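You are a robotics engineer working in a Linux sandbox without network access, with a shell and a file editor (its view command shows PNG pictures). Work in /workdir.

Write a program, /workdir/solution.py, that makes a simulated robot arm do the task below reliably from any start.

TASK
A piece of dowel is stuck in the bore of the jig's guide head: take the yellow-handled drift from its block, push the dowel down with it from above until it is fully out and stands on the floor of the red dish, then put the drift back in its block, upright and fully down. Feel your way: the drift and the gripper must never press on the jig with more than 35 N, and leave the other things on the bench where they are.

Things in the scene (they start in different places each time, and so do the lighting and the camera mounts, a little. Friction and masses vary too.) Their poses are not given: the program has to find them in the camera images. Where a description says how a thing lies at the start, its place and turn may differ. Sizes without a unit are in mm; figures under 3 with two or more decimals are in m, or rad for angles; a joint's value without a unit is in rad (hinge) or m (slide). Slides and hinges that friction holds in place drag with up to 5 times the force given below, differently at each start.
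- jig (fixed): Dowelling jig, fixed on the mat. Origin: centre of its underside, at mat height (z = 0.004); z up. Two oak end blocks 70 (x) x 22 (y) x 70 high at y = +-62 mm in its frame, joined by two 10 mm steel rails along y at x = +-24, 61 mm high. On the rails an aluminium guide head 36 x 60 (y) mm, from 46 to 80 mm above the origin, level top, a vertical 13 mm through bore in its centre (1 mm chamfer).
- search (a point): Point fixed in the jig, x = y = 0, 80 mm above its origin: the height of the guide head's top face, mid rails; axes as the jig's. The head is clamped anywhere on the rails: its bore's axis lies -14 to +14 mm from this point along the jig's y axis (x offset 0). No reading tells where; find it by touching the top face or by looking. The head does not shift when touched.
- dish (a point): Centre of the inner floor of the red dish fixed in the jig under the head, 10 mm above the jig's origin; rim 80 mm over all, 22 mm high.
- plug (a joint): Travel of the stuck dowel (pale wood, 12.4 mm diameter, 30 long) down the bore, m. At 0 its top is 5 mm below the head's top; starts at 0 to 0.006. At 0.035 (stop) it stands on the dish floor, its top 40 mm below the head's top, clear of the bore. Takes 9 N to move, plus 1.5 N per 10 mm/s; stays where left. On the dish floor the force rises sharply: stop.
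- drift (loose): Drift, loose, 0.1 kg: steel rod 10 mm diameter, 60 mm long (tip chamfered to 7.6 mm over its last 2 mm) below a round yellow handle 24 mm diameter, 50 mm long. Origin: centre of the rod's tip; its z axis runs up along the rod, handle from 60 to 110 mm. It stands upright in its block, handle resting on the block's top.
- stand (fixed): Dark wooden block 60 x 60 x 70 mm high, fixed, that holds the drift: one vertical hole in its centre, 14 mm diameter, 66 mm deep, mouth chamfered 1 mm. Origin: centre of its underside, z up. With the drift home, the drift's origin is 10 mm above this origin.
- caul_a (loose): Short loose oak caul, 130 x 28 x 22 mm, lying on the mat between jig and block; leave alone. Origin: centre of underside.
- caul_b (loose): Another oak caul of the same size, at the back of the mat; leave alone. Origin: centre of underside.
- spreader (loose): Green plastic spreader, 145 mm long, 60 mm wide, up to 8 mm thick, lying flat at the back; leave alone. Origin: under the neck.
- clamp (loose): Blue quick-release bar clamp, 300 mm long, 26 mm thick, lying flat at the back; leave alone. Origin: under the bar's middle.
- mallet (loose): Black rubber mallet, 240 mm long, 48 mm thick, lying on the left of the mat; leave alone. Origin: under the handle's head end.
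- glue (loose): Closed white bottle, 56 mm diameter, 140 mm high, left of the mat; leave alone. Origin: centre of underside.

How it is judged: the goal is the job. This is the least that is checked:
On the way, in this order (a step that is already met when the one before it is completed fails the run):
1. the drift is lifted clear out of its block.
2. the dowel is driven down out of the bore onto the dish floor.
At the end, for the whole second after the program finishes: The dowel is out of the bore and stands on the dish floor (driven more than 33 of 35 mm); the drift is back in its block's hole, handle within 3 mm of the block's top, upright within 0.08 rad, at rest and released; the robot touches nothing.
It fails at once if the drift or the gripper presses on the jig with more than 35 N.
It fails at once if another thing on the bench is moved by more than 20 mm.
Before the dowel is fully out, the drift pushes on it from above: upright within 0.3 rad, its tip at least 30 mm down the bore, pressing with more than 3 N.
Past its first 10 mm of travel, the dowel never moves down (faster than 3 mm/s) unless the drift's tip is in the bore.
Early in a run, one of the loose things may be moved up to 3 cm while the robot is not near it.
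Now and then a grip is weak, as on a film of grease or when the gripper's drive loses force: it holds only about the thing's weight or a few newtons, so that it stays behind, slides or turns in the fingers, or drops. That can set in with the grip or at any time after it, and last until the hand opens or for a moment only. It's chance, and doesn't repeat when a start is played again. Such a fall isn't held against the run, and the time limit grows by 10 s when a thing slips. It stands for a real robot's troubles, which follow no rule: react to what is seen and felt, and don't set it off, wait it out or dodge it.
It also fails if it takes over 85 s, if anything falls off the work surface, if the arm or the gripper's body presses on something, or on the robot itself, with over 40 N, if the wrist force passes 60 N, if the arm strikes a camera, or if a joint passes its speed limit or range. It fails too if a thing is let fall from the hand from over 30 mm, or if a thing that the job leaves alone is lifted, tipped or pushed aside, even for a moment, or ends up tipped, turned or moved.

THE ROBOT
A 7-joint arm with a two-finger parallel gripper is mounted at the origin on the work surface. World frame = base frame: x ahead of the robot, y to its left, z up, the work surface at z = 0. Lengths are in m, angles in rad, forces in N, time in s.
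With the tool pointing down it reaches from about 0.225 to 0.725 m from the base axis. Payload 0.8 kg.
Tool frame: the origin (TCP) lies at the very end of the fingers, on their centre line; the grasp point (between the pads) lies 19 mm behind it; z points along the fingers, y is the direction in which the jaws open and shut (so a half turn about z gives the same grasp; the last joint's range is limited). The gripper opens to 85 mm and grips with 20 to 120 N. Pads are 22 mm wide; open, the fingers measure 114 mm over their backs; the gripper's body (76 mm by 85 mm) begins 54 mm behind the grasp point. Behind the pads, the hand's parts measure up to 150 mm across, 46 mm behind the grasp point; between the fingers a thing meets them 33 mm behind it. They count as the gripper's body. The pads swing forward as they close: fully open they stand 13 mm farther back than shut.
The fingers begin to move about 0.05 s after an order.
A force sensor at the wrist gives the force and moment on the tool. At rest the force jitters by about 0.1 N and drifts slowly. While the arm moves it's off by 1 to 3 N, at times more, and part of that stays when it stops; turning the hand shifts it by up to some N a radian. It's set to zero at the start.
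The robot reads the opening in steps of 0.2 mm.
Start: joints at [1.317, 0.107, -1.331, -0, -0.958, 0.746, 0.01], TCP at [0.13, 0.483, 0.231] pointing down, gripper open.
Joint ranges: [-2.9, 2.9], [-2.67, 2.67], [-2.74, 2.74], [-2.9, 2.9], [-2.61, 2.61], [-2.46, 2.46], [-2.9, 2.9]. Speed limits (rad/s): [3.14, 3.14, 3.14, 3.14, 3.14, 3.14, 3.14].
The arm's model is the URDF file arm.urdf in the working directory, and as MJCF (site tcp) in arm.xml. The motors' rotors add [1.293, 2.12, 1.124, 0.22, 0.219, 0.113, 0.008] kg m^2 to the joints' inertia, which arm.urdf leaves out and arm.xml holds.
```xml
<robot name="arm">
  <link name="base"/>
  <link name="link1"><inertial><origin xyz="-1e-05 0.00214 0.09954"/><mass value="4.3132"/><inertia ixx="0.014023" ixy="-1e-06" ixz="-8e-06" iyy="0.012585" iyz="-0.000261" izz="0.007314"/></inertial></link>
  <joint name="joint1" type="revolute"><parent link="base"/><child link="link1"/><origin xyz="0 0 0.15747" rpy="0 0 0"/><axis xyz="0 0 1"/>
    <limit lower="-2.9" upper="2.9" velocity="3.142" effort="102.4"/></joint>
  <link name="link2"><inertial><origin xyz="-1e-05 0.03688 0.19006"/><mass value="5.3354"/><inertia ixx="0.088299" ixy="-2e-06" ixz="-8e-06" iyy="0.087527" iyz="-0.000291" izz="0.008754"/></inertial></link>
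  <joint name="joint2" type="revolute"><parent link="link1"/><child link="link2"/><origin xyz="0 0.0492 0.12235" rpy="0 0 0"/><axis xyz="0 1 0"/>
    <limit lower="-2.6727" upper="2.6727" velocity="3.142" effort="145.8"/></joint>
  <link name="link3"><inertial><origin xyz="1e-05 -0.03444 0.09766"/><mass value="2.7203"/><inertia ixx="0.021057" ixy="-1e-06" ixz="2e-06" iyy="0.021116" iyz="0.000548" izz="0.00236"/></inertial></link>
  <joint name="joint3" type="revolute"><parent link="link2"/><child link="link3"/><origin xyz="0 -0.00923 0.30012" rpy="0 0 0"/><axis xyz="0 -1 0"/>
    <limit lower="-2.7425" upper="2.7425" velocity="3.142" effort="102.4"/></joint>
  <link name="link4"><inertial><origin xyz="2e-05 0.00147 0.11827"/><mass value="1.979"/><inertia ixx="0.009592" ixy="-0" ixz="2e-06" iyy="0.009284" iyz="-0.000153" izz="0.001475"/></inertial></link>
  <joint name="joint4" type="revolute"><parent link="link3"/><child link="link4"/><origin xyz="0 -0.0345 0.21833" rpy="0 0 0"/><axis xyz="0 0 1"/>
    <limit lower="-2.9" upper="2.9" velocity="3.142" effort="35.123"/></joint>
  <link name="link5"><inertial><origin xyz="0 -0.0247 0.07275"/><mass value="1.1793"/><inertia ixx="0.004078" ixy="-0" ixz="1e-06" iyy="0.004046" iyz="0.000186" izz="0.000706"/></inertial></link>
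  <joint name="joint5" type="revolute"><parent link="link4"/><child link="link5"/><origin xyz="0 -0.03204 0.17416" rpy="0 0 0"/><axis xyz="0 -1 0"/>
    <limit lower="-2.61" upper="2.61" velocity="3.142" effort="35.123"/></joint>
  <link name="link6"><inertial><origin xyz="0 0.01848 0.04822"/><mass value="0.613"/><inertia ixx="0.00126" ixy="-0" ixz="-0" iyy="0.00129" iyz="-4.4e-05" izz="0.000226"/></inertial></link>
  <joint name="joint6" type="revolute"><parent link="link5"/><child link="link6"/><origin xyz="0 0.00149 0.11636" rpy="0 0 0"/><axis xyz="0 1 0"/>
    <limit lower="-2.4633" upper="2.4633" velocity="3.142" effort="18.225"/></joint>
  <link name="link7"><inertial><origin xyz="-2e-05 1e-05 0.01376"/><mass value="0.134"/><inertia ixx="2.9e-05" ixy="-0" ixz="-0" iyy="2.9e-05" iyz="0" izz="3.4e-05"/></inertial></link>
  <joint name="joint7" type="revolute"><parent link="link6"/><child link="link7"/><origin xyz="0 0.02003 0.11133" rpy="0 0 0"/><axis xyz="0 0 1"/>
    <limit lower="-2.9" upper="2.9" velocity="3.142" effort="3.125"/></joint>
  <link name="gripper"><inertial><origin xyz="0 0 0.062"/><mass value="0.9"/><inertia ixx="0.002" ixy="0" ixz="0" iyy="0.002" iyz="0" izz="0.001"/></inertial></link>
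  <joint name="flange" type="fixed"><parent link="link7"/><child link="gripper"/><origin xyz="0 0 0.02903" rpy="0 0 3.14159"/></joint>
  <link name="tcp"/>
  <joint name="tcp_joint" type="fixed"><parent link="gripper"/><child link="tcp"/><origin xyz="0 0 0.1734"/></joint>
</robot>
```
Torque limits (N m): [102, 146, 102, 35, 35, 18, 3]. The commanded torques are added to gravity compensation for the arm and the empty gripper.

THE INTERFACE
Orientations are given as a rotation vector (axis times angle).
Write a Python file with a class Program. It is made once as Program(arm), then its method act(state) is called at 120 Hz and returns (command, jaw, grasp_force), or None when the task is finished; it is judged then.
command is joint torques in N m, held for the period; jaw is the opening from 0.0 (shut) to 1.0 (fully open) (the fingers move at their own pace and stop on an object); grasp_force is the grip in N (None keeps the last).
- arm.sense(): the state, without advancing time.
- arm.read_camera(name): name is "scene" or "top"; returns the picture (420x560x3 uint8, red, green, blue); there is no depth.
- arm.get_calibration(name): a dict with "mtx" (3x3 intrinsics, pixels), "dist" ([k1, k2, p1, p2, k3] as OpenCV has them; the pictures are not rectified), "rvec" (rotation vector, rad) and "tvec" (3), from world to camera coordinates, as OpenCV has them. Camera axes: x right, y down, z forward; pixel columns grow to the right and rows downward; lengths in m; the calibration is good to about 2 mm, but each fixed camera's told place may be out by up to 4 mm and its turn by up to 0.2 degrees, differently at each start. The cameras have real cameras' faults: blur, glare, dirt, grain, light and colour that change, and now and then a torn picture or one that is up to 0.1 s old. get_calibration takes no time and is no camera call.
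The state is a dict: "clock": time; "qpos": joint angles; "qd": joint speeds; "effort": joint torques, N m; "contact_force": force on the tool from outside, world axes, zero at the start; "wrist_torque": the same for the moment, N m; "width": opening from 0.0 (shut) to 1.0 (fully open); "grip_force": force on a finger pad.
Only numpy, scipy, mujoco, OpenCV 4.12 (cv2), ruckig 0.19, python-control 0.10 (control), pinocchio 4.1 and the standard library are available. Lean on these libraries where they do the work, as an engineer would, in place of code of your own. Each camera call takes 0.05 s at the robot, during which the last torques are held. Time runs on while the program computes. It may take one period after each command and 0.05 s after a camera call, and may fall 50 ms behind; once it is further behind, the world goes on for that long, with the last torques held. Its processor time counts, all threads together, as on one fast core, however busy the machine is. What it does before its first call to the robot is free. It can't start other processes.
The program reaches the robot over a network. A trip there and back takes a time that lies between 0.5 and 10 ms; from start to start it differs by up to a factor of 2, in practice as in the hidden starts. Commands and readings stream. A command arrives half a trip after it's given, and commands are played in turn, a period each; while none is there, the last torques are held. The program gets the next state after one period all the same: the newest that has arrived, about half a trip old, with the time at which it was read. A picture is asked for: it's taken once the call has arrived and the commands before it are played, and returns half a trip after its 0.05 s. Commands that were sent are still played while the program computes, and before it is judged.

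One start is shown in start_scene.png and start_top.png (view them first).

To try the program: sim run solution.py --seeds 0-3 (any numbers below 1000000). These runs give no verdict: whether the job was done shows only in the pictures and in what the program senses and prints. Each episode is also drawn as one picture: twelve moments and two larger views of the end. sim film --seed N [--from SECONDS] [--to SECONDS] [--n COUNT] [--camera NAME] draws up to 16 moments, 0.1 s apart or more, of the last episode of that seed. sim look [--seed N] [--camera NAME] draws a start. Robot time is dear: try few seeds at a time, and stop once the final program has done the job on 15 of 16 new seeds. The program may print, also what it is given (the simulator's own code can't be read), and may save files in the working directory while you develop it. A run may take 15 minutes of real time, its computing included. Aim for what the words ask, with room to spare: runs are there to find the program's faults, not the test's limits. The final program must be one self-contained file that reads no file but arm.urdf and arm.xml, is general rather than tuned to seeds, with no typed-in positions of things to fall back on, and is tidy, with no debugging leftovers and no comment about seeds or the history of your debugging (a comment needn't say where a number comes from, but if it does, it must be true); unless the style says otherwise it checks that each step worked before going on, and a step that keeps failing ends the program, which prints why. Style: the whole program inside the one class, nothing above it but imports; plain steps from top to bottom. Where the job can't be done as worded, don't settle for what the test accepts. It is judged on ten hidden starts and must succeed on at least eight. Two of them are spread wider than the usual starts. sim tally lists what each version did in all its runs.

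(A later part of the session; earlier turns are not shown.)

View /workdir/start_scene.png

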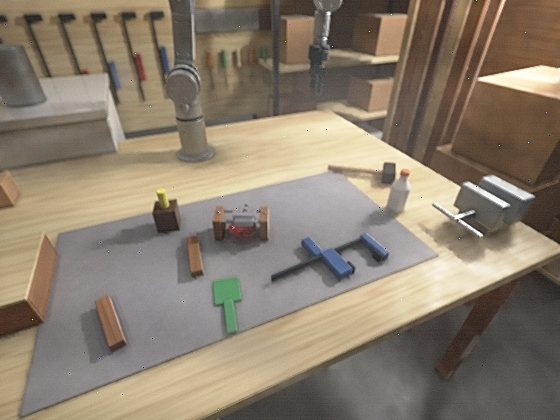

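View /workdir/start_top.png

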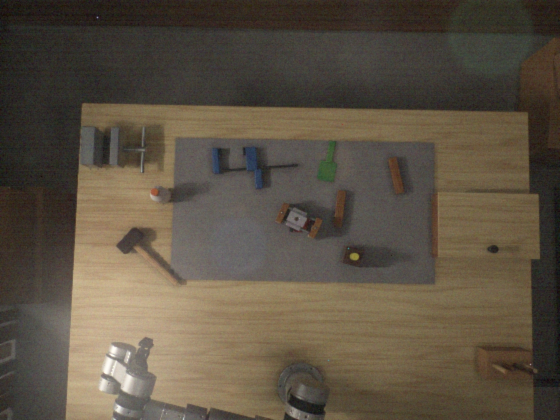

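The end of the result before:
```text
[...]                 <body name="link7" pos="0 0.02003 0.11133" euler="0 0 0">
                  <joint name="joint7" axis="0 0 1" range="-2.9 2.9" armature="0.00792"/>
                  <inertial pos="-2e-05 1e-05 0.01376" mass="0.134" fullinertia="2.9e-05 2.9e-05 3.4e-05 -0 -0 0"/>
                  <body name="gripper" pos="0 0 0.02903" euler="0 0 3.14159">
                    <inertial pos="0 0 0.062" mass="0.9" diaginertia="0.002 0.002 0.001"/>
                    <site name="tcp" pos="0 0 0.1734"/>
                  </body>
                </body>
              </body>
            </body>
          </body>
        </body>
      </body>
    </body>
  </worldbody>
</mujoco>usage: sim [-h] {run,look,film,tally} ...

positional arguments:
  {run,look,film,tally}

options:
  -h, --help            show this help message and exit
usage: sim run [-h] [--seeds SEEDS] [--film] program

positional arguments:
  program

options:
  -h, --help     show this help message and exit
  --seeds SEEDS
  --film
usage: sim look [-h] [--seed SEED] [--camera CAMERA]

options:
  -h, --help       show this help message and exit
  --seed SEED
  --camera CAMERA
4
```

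```bash
cd /workdir; mkdir -p dev data; cat > dev/grab.py <<'E'
import numpy as np, pickle, os, time
class Program:
    def __init__(s, arm):
        s.arm=arm
    def act(s, st):
        a=s.arm
        d={'st':st}
        for c in ('top','scene'):
            d[c+'_cal']=a.get_calibration(c)
            d[c]=[a.read_camera(c) for _ in range(5)]
        n=len(os.listdir('/workdir/data'))
        pickle.dump(d,open('/workdir/data/g_%.6f.pkl'%time.time(),'wb'))
        print(st, d['top_cal'], d['scene_cal'], a.sense())
        return None
E
time sim run dev/grab.py --seeds 0-1; ls data pics; sim film --help; sim tally
```

```bash
cd /workdir; python -c "
import cv2,numpy as np
a=cv2.imread('start_top.png')[180:280,260:390];b=cv2.imread('start_scene.png')[170:270,145:275]
cv2.imwrite('/tmp/z.png',np.hstack([cv2.resize(x,None,fx=7,fy=7,interpolation=cv2.INTER_CUBIC) for x in (a,b)]))"
```

View /tmp/z.png

```text
seed 0: ran (1.82 s)
  peaks (forces smoothed over 0.04 s; joint_speed as a share of its limit): {'wrist_N': 1.69, 'joint_speed': 0.03}
  printed:
    {'clock': 0.0, 'qpos': array([ 1.31702628,  0.11628565, -1.34308276,  0.00136831, -0.96147941,
            0.74612393,  0.01013152]), 'qd': array([-1.93817264e-03, -8.03202749e-04, -1.59739637e-03, -6.33365094e-05,
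            9.11939824e-04,  2.97075133e-03,  2.91486145e-04]), 'effort': array([-4.84282606e-03, -2.55457125e+01,  2.20017101e+01, -7.96091228e-01,
            1.92836230e+00,  1.09447681e-01,  4.63725807e-03]), 'contact_force': array([0., 0., 0.]), 'wrist_torque': array([-0.00337473, -0.0021829 , -0.00507613]), 'grip_force': 0.0, 'width': 1.0008196721311475} {'mtx': array([[529.95833333,   0.        , 280.165     ],
           [  0.        , 529.46833333, 204.74      ],
           [  0.        ,   0.        ,   1.        ]]), 'dist': array([0., 0., 0., 0., 0.]), 'rvec': array([ 2.1877892 , -2.1605488 ,  0.09989234]), 'tvec': array([0.08663285, 0.60755548, 1.79704228])} {'mtx': array([[305.08333333,   0.        , 279.79166667],
           [  0.        , 305.08333333, 209.79166667],
           [  0.        ,   0.        ,   1.        ]]), 'dist': array([0., 0., 0., 0., 0.]), 'rvec': array([ 1.9063852 ,  1.26848199, -0.62807267]), 'tvec': array([-0.31481992, -0.25386367,  1.28475026])} {'clock': 0.5167, 'qpos': array([ 1.31707823,  0.11602689, -1.34281467,  0.00134842, -0.96132689,
            0.74609234,  0.01009603]), 'qd': array([-1.66551185e-03,  6.16746679e-04,  4.15462558e-05, -1.38622919e-03,
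           -1.46403766e-04,  1.05003042e-03,  1.20545985e-03]), 'effort': array([-5.20007981e-04, -2.53591936e+01,  2.16297627e+01, -7.89486013e-01,
            1.74134643e+00,  5.37668726e-02, -5.94230035e-04]), 'contact_force': array([ 0.09375665, -0.02323306,  0.2010522 ]), 'wrist_torque': array([0.00723176, 0.00124599, 0.00243665]), 'grip_force': 0.0, 'width': 1.0008196721311475}
seed 1: ran (1.82 s)
  peaks (forces smoothed over 0.04 s; joint_speed as a share of its limit): {'wrist_N': 1.69, 'joint_speed': 0.03}
  printed:
    {'clock': 0.0, 'qpos': array([ 1.31704597,  0.1163037 , -1.34311023,  0.00134871, -0.96147384,
            0.74617602,  0.01009259]), 'qd': array([-1.65669708e-03, -8.83556113e-05,  2.07499898e-03,  1.60185909e-03,
            1.15356034e-03,  1.50967343e-03,  8.42948070e-04]), 'effort': array([-4.16536957e-03, -2.55406716e+01,  2.20041335e+01, -7.90090577e-01,
            1.93285269e+00,  1.11383748e-01,  4.55833083e-03]), 'contact_force': array([0., 0., 0.]), 'wrist_torque': array([ 0.00500918, -0.01146076,  0.00339078]), 'grip_force': 0.0, 'width': 1.0008196721311475} {'mtx': array([[529.95833333,   0.        , 280.165     ],
           [  0.        , 529.46833333, 204.74      ],
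           [  0.        ,   0.        ,   1.        ]]), 'dist': array([0., 0., 0., 0., 0.]), 'rvec': array([ 2.19670611, -2.16400577,  0.12064308]), 'tvec': array([0.07612818, 0.61294942, 1.78030528])} {'mtx': array([[305.08333333,   0.        , 279.79166667],
           [  0.        , 305.08333333, 209.79166667],
           [  0.        ,   0.        ,   1.        ]]), 'dist': array([0., 0., 0., 0., 0.]), 'rvec': array([ 1.95834798,  1.27592233, -0.62244589]), 'tvec': array([-0.32531901, -0.28629434,  1.25792578])} {'clock': 0.5167, 'qpos': array([ 1.31710596,  0.11604114, -1.34279326,  0.00139559, -0.96131374,
            0.74611462,  0.0100957 ]), 'qd': array([-1.27570559e-03, -1.16345082e-03, -1.16429008e-03,  5.31780856e-04,
           -2.18240946e-04, -7.73276418e-04, -7.04005269e-06]), 'effort': array([ 3.84361009e-03, -2.53592783e+01,  2.16440981e+01, -7.89565997e-01,
            1.74399768e+00,  5.50968643e-02,  1.08713801e-02]), 'contact_force': array([-0.27910437,  0.41496347,  0.38518444]), 'wrist_torque': array([ 0.01246546, -0.00645166,  0.00727844]), 'grip_force': 0.0, 'width': 1.0008196721311475}
2 run
data:
g_1799214545.984492.pkl
g_1799214546.468930.pkl

pics:
usage: sim film [-h] [--seed SEED] [--from START] [--to STOP] [--n N]
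                [--camera CAMERA]

options:
  -h, --help       show this help message and exit
  --seed SEED
  --from START
  --to STOP
  --n N
  --camera CAMERA
version 1, dev/grab.py: 2 runs, on seeds 0-1; peak wrist force 2 N, highest fall 0 mm, largest shift of a thing to be left alone 0 mm
The program as it stands hasn't run.

real	0m6.521s
user	0m0.030s
sys	0m0.004s
```

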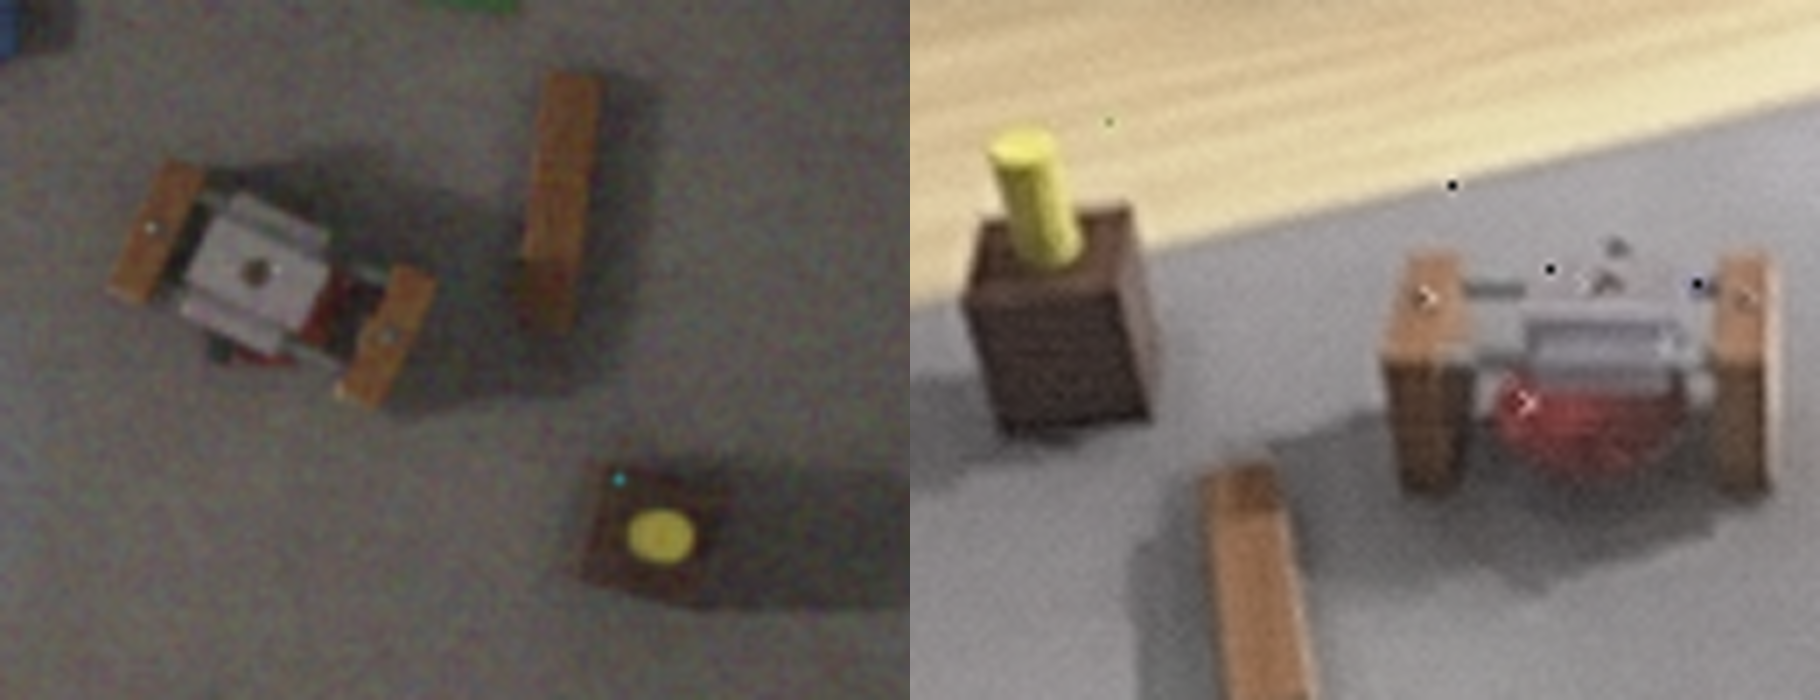

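```bash
cd /workdir; sed -i '/print(st/d' dev/grab.py; sim run dev/grab.py --seeds 2-15 | grep -c ran; sim look --seed 3; ls pics; python - <<'E'
import pickle,glob,cv2,numpy as np
fs=sorted(glob.glob('data/g_*'))
for c in('top','scene'):
    ims=[]
    for f in fs:
        d=pickle.load(open(f,'rb'))
        im=d[c][0][...,::-1]
        im=im[130:310,200:440] if c=='top' else im[150:330,100:340]
        ims.append(cv2.resize(im,None,fx=2,fy=2,interpolation=cv2.INTER_CUBIC))
    cv2.imwrite('/tmp/%s.png'%c,np.vstack([np.hstack(ims[i:i+4]) for i in range(0,16,4)]))
for f in fs:
    d=pickle.load(open(f,'rb'))
    for c in('top','scene'):
        k=d[c+'_cal'];R=cv2.Rodrigues(k['rvec'])[0];print(c,np.round(-R.T@k['tvec'],3),k['dist'],end=' ')
    print()
E
```

View /tmp/top.png

View /tmp/scene.png

```text
14
picture: /workdir/pics/look_1.png
look_1.png
top [0.441 0.113 1.829] [0. 0. 0. 0. 0.] scene [ 1.192 -0.152  0.571] [0. 0. 0. 0. 0.] 
top [0.439 0.093 1.845] [0. 0. 0. 0. 0.] scene [ 1.209 -0.172  0.569] [0. 0. 0. 0. 0.] 
top [0.437 0.085 1.828] [0. 0. 0. 0. 0.] scene [ 1.182 -0.147  0.565] [0. 0. 0. 0. 0.] 
top [0.466 0.081 1.861] [0. 0. 0. 0. 0.] scene [ 1.198 -0.148  0.566] [0. 0. 0. 0. 0.] 
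top [0.443 0.092 1.86 ] [0. 0. 0. 0. 0.] scene [ 1.22  -0.152  0.566] [0. 0. 0. 0. 0.] 
top [0.457 0.084 1.853] [0. 0. 0. 0. 0.] scene [ 1.222 -0.157  0.558] [0. 0. 0. 0. 0.] 
top [0.436 0.097 1.826] [0. 0. 0. 0. 0.] scene [ 1.21  -0.146  0.574] [0. 0. 0. 0. 0.] 
top [0.426 0.093 1.837] [0. 0. 0. 0. 0.] scene [ 1.184 -0.167  0.545] [0. 0. 0. 0. 0.] 
top [0.44  0.108 1.861] [0. 0. 0. 0. 0.] scene [ 1.207 -0.134  0.564] [0. 0. 0. 0. 0.] 
top [0.453 0.087 1.845] [0. 0. 0. 0. 0.] scene [ 1.181 -0.153  0.573] [0. 0. 0. 0. 0.] 
top [0.436 0.087 1.849] [0. 0. 0. 0. 0.] scene [ 1.22  -0.16   0.547] [0. 0. 0. 0. 0.] 
top [0.449 0.106 1.834] [0. 0. 0. 0. 0.] scene [ 1.221 -0.143  0.55 ] [0. 0. 0. 0. 0.] 
top [0.452 0.094 1.862] [0. 0. 0. 0. 0.] scene [ 1.191 -0.157  0.578] [0. 0. 0. 0. 0.] 
top [0.464 0.103 1.856] [0. 0. 0. 0. 0.] scene [ 1.182 -0.141  0.547] [0. 0. 0. 0. 0.] 
top [0.469 0.106 1.837] [0. 0. 0. 0. 0.] scene [ 1.184 -0.135  0.583] [0. 0. 0. 0. 0.] 
top [0.468 0.081 1.854] [0. 0. 0. 0. 0.] scene [ 1.191 -0.162  0.541] [0. 0. 0. 0. 0.]
```

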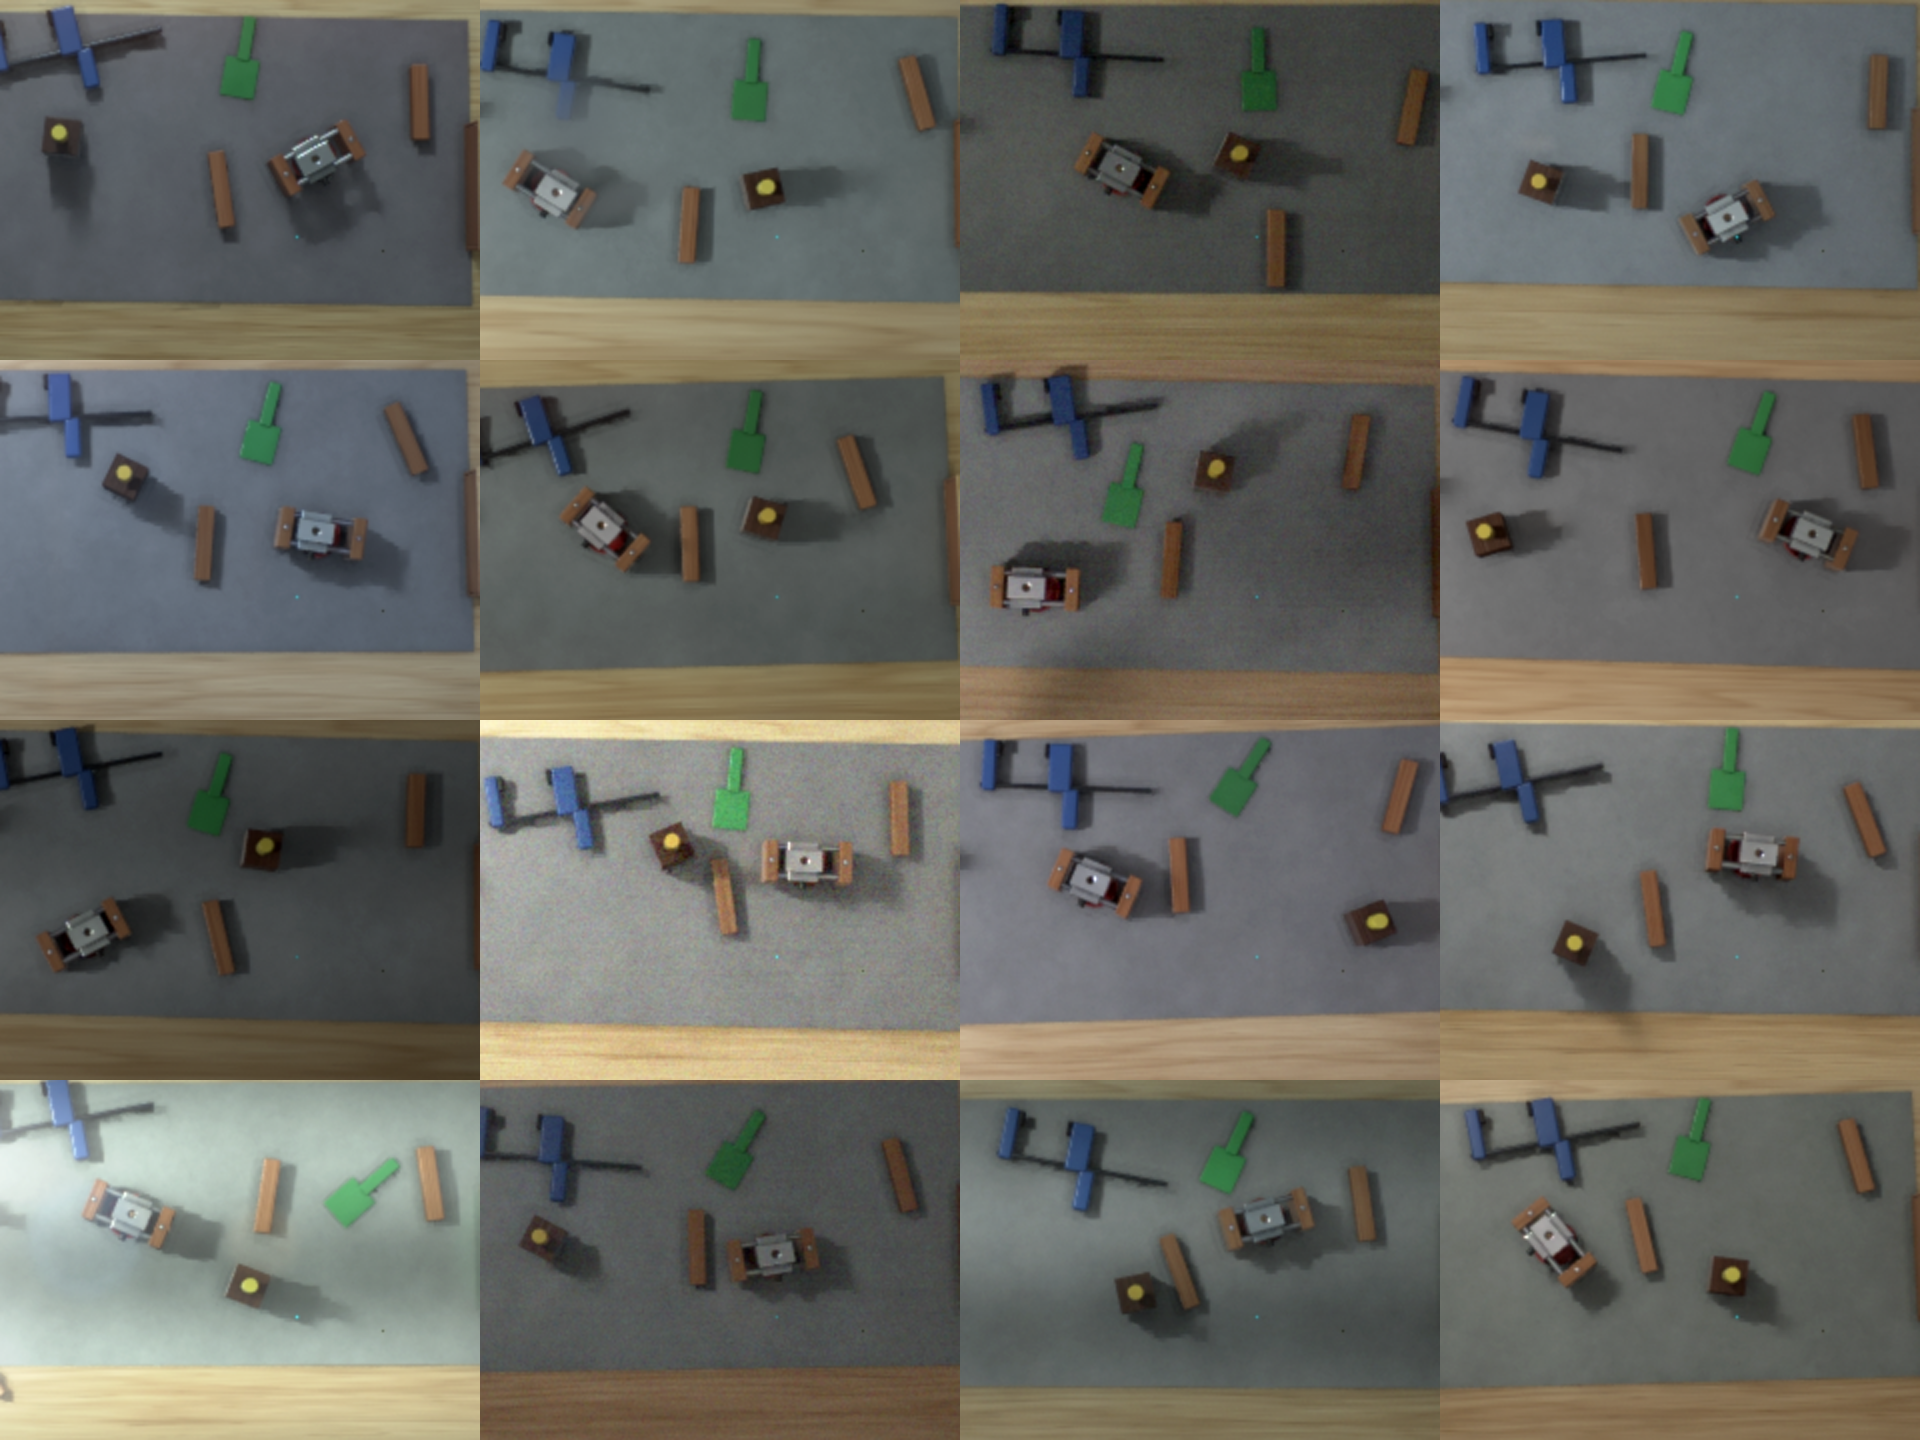

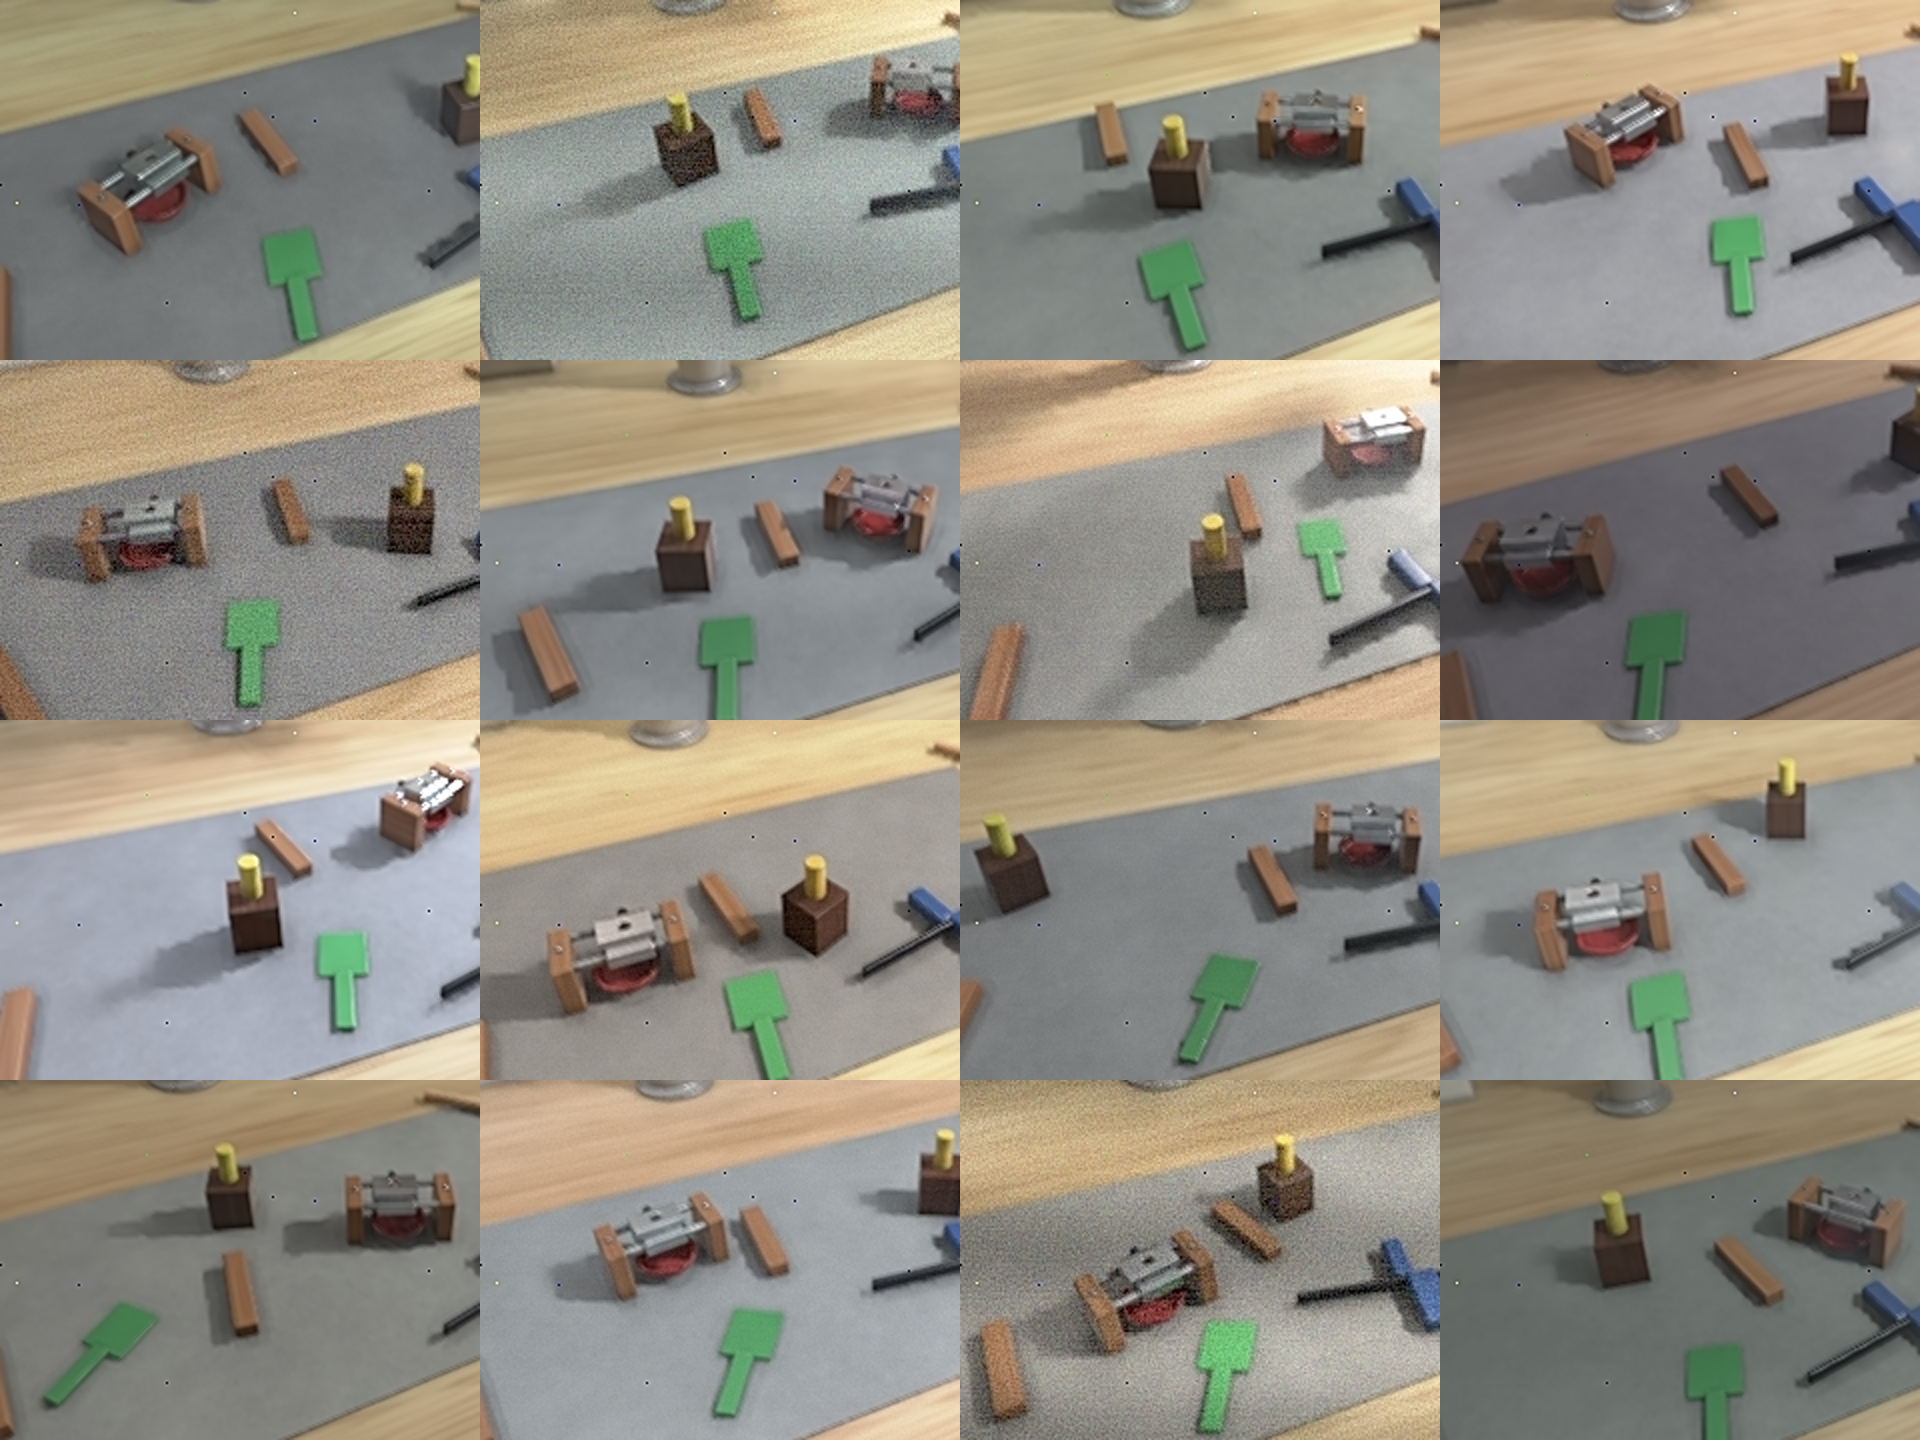

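```bash
cd /workdir; cat > dev/vis.py <<'E'
import pickle,glob,cv2,numpy as np,time
def proj(k,P): return cv2.projectPoints(np.asarray(P,float).reshape(-1,3),k['rvec'],k['tvec'],k['mtx'],k['dist'])[0].reshape(-1,2)
def plan(im,k,c,yaw,z,hx,hy,res):
    xs=np.arange(-hx,hx+res/2,res); ys=np.arange(-hy,hy+res/2,res)
    X,Y=np.meshgrid(xs,ys,indexing='ij'); cs,sn=np.cos(yaw),np.sin(yaw)
    P=np.stack([c[0]+cs*X-sn*Y,c[1]+sn*X+cs*Y,X*0+z],-1)
    R=cv2.Rodrigues(k['rvec'])[0]; C=P@R.T+k['tvec']; uv=(C/C[...,2:])@k['mtx'].T
    return cv2.remap(im,uv[...,0].astype('f4'),uv[...,1].astype('f4'),cv2.INTER_CUBIC,borderMode=cv2.BORDER_REPLICATE)
if __name__=='__main__':
  out=[];o2=[]
  for f in sorted(glob.glob('data/g_*')):
    d=pickle.load(open(f,'rb'));k=d['top_cal']
    im=np.median(d['top'],0).astype('f4')
    p=plan(im,k,(.5,0),0,.074,.26,.42,.003)
    g=np.median(p[60:130].reshape(-1,3),0); p=np.maximum(p/g,0)
    s=p.sum(2)+.3
    oak=(p[...,0]-p[...,1])/s; yel=(np.minimum(p[...,0],p[...,1])-p[...,2])
    out.append(np.clip(np.dstack([oak*5]*3),0,1)*255);o2.append(np.clip(np.dstack([yel]*3),0,1)*255)
    print(g,oak.max(),yel.max())
  a=np.vstack([np.hstack(out[i:i+4]) for i in range(0,16,4)]);b=np.vstack([np.hstack(o2[i:i+4]) for i in range(0,16,4)])
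  cv2.imwrite('/tmp/a.png',np.vstack([a,b]))
E
python dev/vis.py
```

View /tmp/a.png

```text
[81.89606 85.09112 89.99681] 0.21512447 1.098496
[ 98.446945 107.959946 108.05107 ] 0.1816419 0.84718126
[68.22767  69.86333  65.751434] 0.59753335 1.0212134
[103.41323  110.91445  114.763504] 0.4313364 0.79569304
[ 97.675934 105.06688  117.792435] 0.34476733 0.83372444
[84.04048 88.09682 85.99487] 0.6170714 0.87546986
[82.41502 82.08839 80.91512] 0.6625851 0.92872894
[97.77779  97.288506 97.32303 ] 0.52399695 0.97787803
[64.050644 66.31625  66.87909 ] 0.5445027 0.9580485
[146.08572 145.25156 140.54507] 0.30883098 0.7352418
[108.08081 108.21446 113.54796] 0.55427533 0.8993512
[107.92584 109.73411 109.14818] 0.5224447 0.8717161
[151.38478 163.87958 153.59308] 0.10483398 0.6594895
[79.108475 81.04968  79.235   ] 0.30615425 0.773132
[87.91126  93.40442  90.576294] 0.18284605 0.78588796
[96.09498 98.56839 92.42945] 0.47521627 0.89605486
[ WARN:0@0.861] global loadsave.cpp:1063 imwrite_ Unsupported depth image for selected encoder is fallbacked to CV_8U.
```

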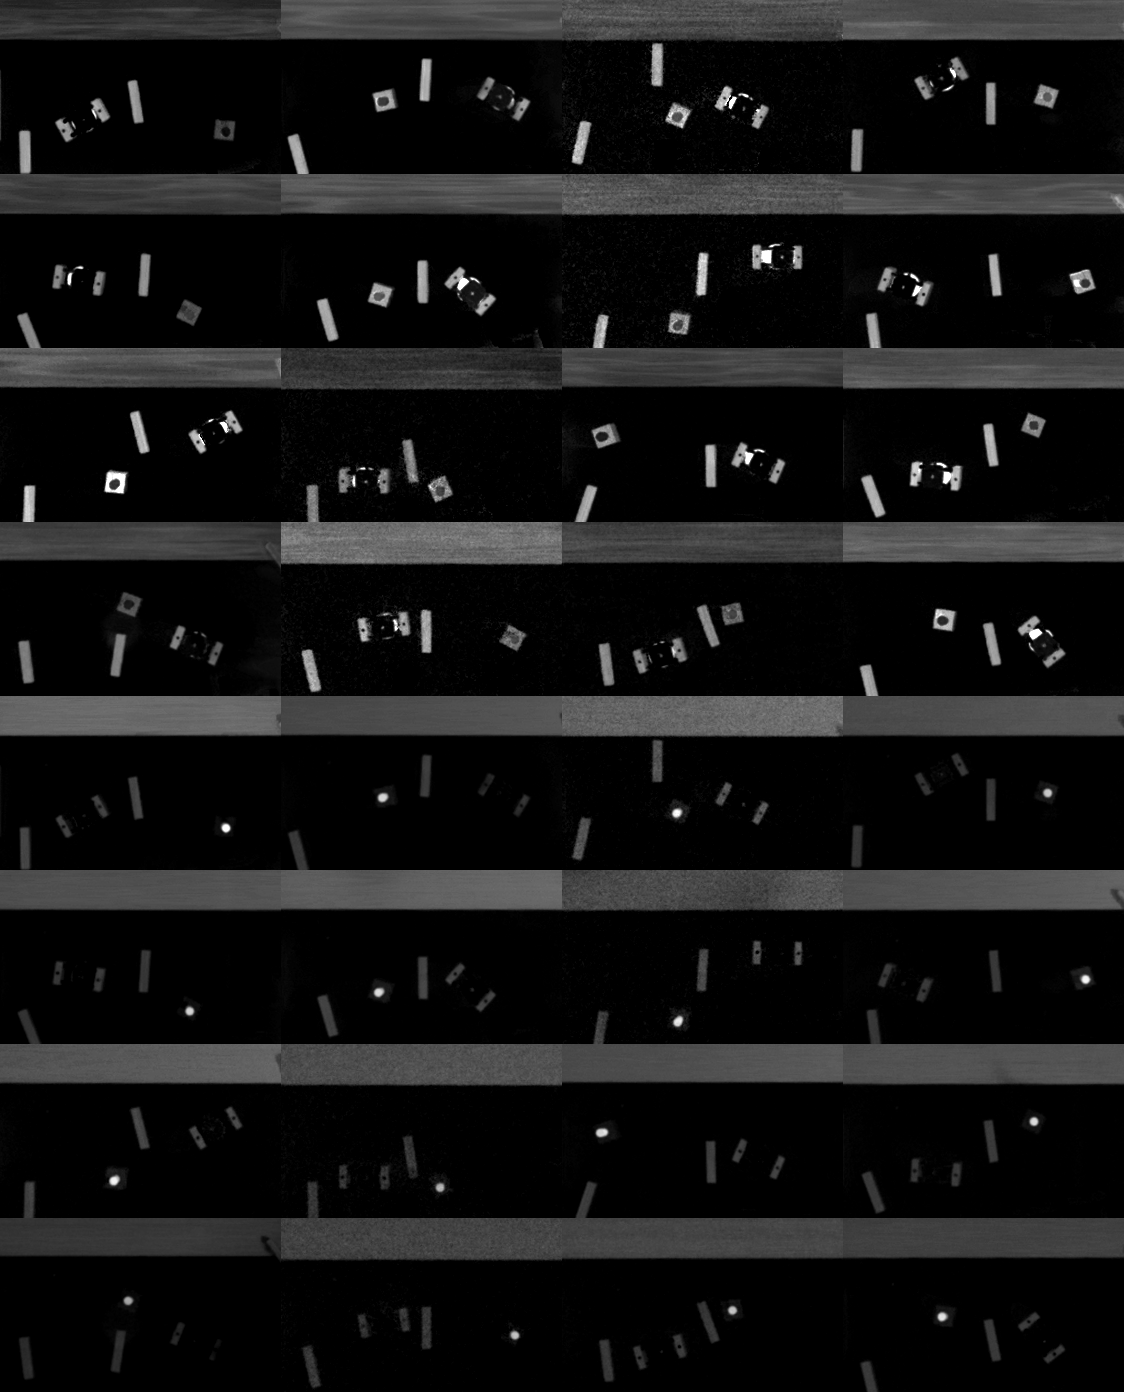

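```bash
cd /workdir; cat > dev/vis2.py <<'E'
import pickle,glob,cv2,numpy as np,time
from scipy.optimize import minimize
from scipy.special import expit
from vis import plan,proj
def rot(a): return np.array([[np.cos(a),-np.sin(a)],[np.sin(a),np.cos(a)]])
def grid(hx,hy,res): return np.meshgrid(np.arange(-hx,hx+res/2,res),np.arange(-hy,hy+res/2,res),indexing='ij')
def box(X,Y,hx,hy,s=.0012): return expit((hx-abs(X))/s)*expit((hy-abs(Y))/s)
def corr(a,b): return np.corrcoef(a.ravel(),b.ravel())[0,1]
def jig(im,k):
    warm=im[...,0]-im[...,1]; 
    oak=np.clip(np.minimum(im[...,0]-im[...,1],3*(im[...,1]-im[...,2])),0,None)
    oak=np.sqrt(oak+.01)
    p=plan(oak,k,(.5,0),0,.074,.32,.48,.004)
    X,Y=grid(.092,.092,.004);best=(-1,)
    for a in np.arange(-np.pi/2,np.pi/2,np.pi/24):
        U,V=np.cos(a)*X+np.sin(a)*Y,-np.sin(a)*X+np.cos(a)*Y
        t=box(U,abs(V)-.062,.035,.011,.002).astype('f4')
        m=box(U,V,.05,.085)
        t=((t-(t*m).sum()/m.sum())*m).astype('f4')
        r=cv2.filter2D(p,-1,t*(V>0)),cv2.filter2D(p,-1,t*(V<0))
        r=np.minimum(*r)
        i=np.unravel_index(r.argmax(),r.shape)
        if r[i]>best[0]: best=(r[i],.5-.32+i[0]*.004,-.48+i[1]*.004,a)
    X,Y=grid(.046,.084,.002); t=box(X,abs(Y)-.062,.035,.011); m=abs(Y)>.042
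    f=lambda v:-corr(plan(oak,k,v[:2],v[2],.074,.046,.084,.002)[m],t[m])
    v0=np.array(best[1:]); r=minimize(f,v0,method='Nelder-Mead',options=dict(initial_simplex=np.vstack([v0,v0+np.diag([.003,.003,.05])]),xatol=2e-4,fatol=1e-4))
    c,yaw=r.x[:2],r.x[2]
    # bore
    g=im[...,2]
    res=.0005
    p=plan(g,k,c,yaw,.084,.018,.032,res)
    X,Y=grid(.013,.013,res); Rr=np.hypot(X,Y)
    t=expit((Rr-.0068)/.0012); m=(Rr<.013).astype('f4')
    s=cv2.matchTemplate(p,t.astype('f4'),cv2.TM_CCOEFF_NORMED,mask=m)
    i=np.unravel_index(s.argmax(),s.shape); b=np.array([-.005+i[0]*res,-.019+i[1]*res])
    return c,yaw,-r.fun,b,s.max(),best[0]
def handle(im,k):
    yel=np.minimum(im[...,0],im[...,1])-im[...,2]
    p=plan(yel,k,(.5,0),0,.11,.32,.48,.003)
    r=cv2.GaussianBlur(p,(0,0),2)-cv2.GaussianBlur(p,(0,0),7)
    i=np.unravel_index(r.argmax(),r.shape); c=np.array([.18+i[0]*.003,-.48+i[1]*.003])
    return c,r.max()
if __name__=='__main__':
  out=[]
  for f in sorted(glob.glob('data/g_*')):
    d=pickle.load(open(f,'rb'));k=d['top_cal']
    im=np.median(d['top'],0).astype('f4')
    g=np.median(plan(im,k,(.53,0),0,.004,.18,.35,.01).reshape(-1,3),0); im=im/g
    t0=time.time();c,yaw,s,b,sb,s0=jig(im,k); h,sh=handle(im,k)
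    print(np.round(c,4),round(yaw,3),round(s,2),round(s0,1),b*1e3,round(sb,2),h,sh,round(time.time()-t0,2))
    p=np.clip(plan(im,k,c,yaw,.084,.045,.08,.0005)*130,0,255).astype('u1')[...,::-1].copy()
    cv2.circle(p,(int((b[1]+.08)/.0005),int((b[0]+.045)/.0005)),15,(0,255,0),1)
    q=np.clip(plan(im,k,h,0,.124,.045,.04,.0005)*130,0,255).astype('u1')[...,::-1].copy()
    out.append(np.hstack([p,q]))
  cv2.imwrite('/tmp/a.png',np.vstack([np.hstack(out[i:i+4]) for i in range(0,16,4)]))
E
PYTHONPATH=dev python dev/vis2.py
```

View /tmp/a.png

```text
Traceback (most recent call last):
  File "/workdir/dev/vis2.py", line 1, in <module>
    import pickle,glob,cv2,numpy as np,time
ModuleNotFoundError: No module named 'cv2'
```

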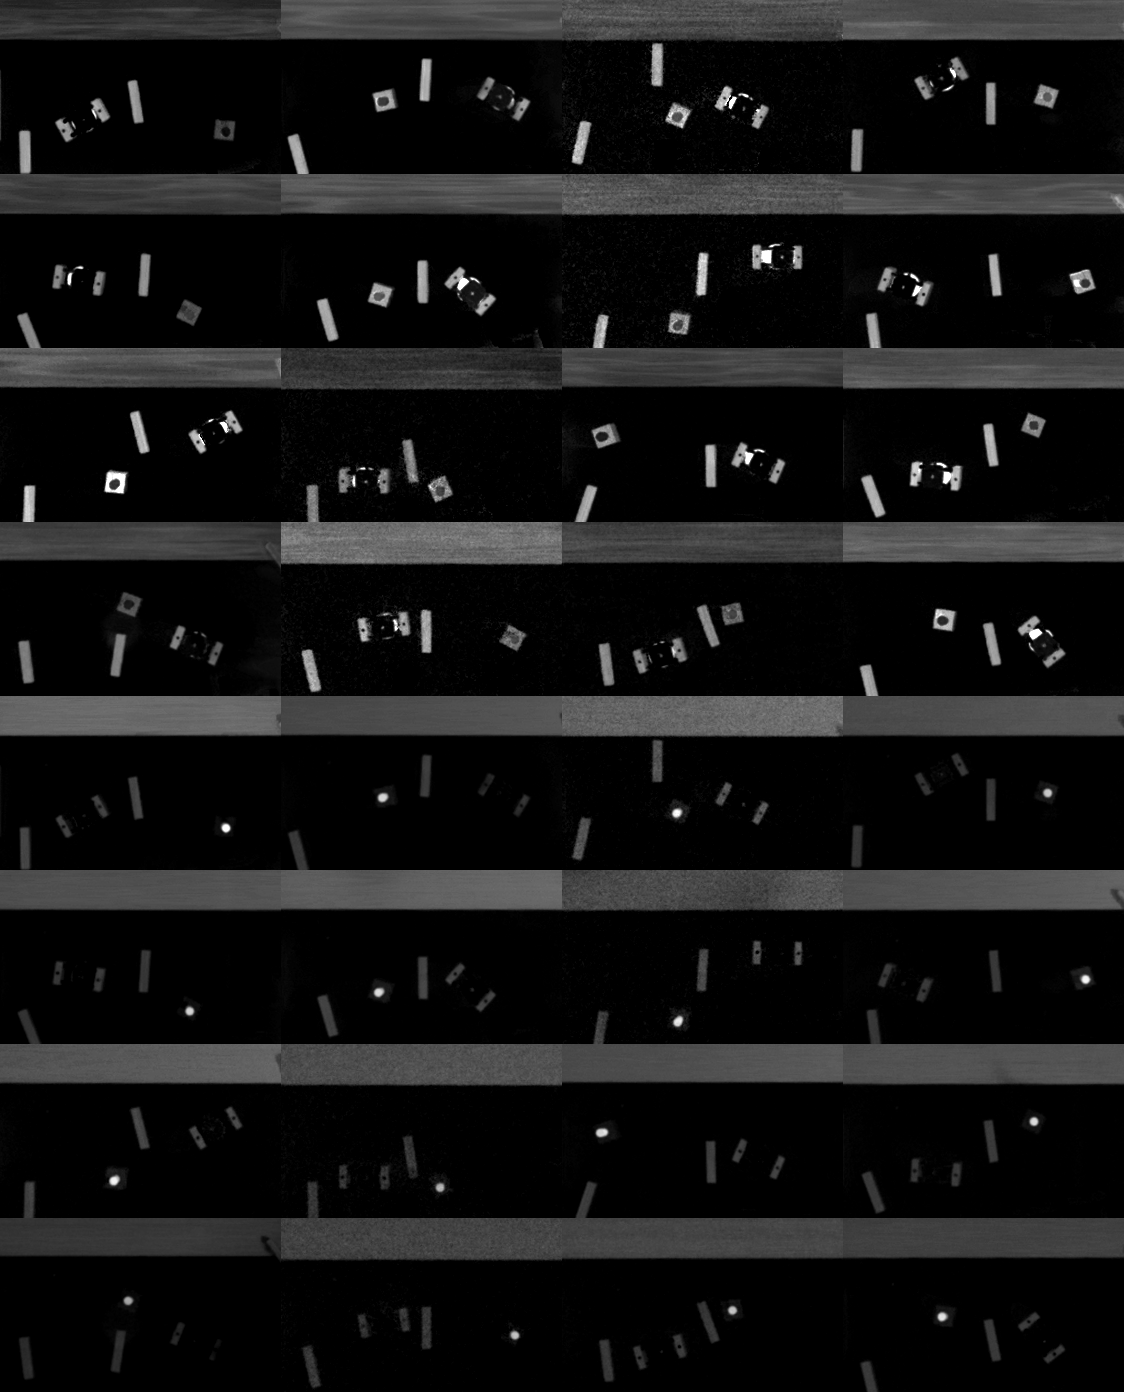

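```bash
cd /workdir; python dev/vis2.py
```

View /tmp/a.png

```text
[ 0.6001 -0.1754] 0.508 0.91 29.4 [1.5 7.5] 0.82 [0.63  0.255] 0.70528936 0.19
[0.5354 0.2471] -0.533 0.96 26.1 [ -0.5 -12.5] 0.89 [ 0.54  -0.111] 0.5309987 0.18
[0.561 0.119] -0.477 0.95 33.3 [0. 7.] 0.78 [ 0.588 -0.075] 0.60744405 0.19
[ 0.4738 -0.1258] 0.494 0.93 24.8 [-0.5  1.5] 0.98 [0.528 0.192] 0.49431717 0.16
[ 0.5577 -0.1857] -0.163 0.91 26.4 [ 1.  12.5] 0.94 [0.657 0.147] 0.54097795 0.17
[0.5906 0.1469] -0.729 0.95 29.7 [-0.5  9. ] 0.92 [ 0.603 -0.123] 0.5432768 0.2
[0.4876 0.225 ] -0.018 0.94 33.6 [-0.5 14.5] 0.92 [ 0.687 -0.069] 0.56348425 0.21
[ 0.5762 -0.2363] -0.365 0.88 25.3 [ 1.5 -2. ] 0.98 [0.564 0.303] 0.6065272 0.19
[0.4904 0.2261] 0.504 0.96 33.1 [ 1.  -7.5] 0.89 [ 0.645 -0.075] 0.6063086 0.21
[ 0.6377 -0.1726] -0.014 0.88 25.4 [1. 9.] 0.9 [0.666 0.057] 0.4598239 0.17
[0.5837 0.1685] -0.414 0.95 31.6 [-0.5  8.5] 0.83 [ 0.504 -0.294] 0.5468726 0.17
[ 0.6239 -0.1438] -0.101 0.89 28.6 [ 1. -7.] 0.87 [0.471 0.15 ] 0.56160575 0.2
[ 0.701  -0.3986] 0.239 0.54 15.5 [ 5.  -5.5] 0.68 [ 0.486 -0.033] 0.40206182 0.2
[ 0.5532 -0.1128] 0.152 0.92 27.5 [ 1.  -1.5] 0.9 [0.588 0.276] 0.5051542 0.17
[ 0.64   -0.1283] 0.282 0.87 26.7 [1.5 7. ] 0.81 [0.516 0.09 ] 0.48065266 0.2
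[0.5983 0.1745] -0.903 0.95 30.7 [-0.5 13.5] 0.96 [ 0.534 -0.12 ] 0.56768626 0.17
```

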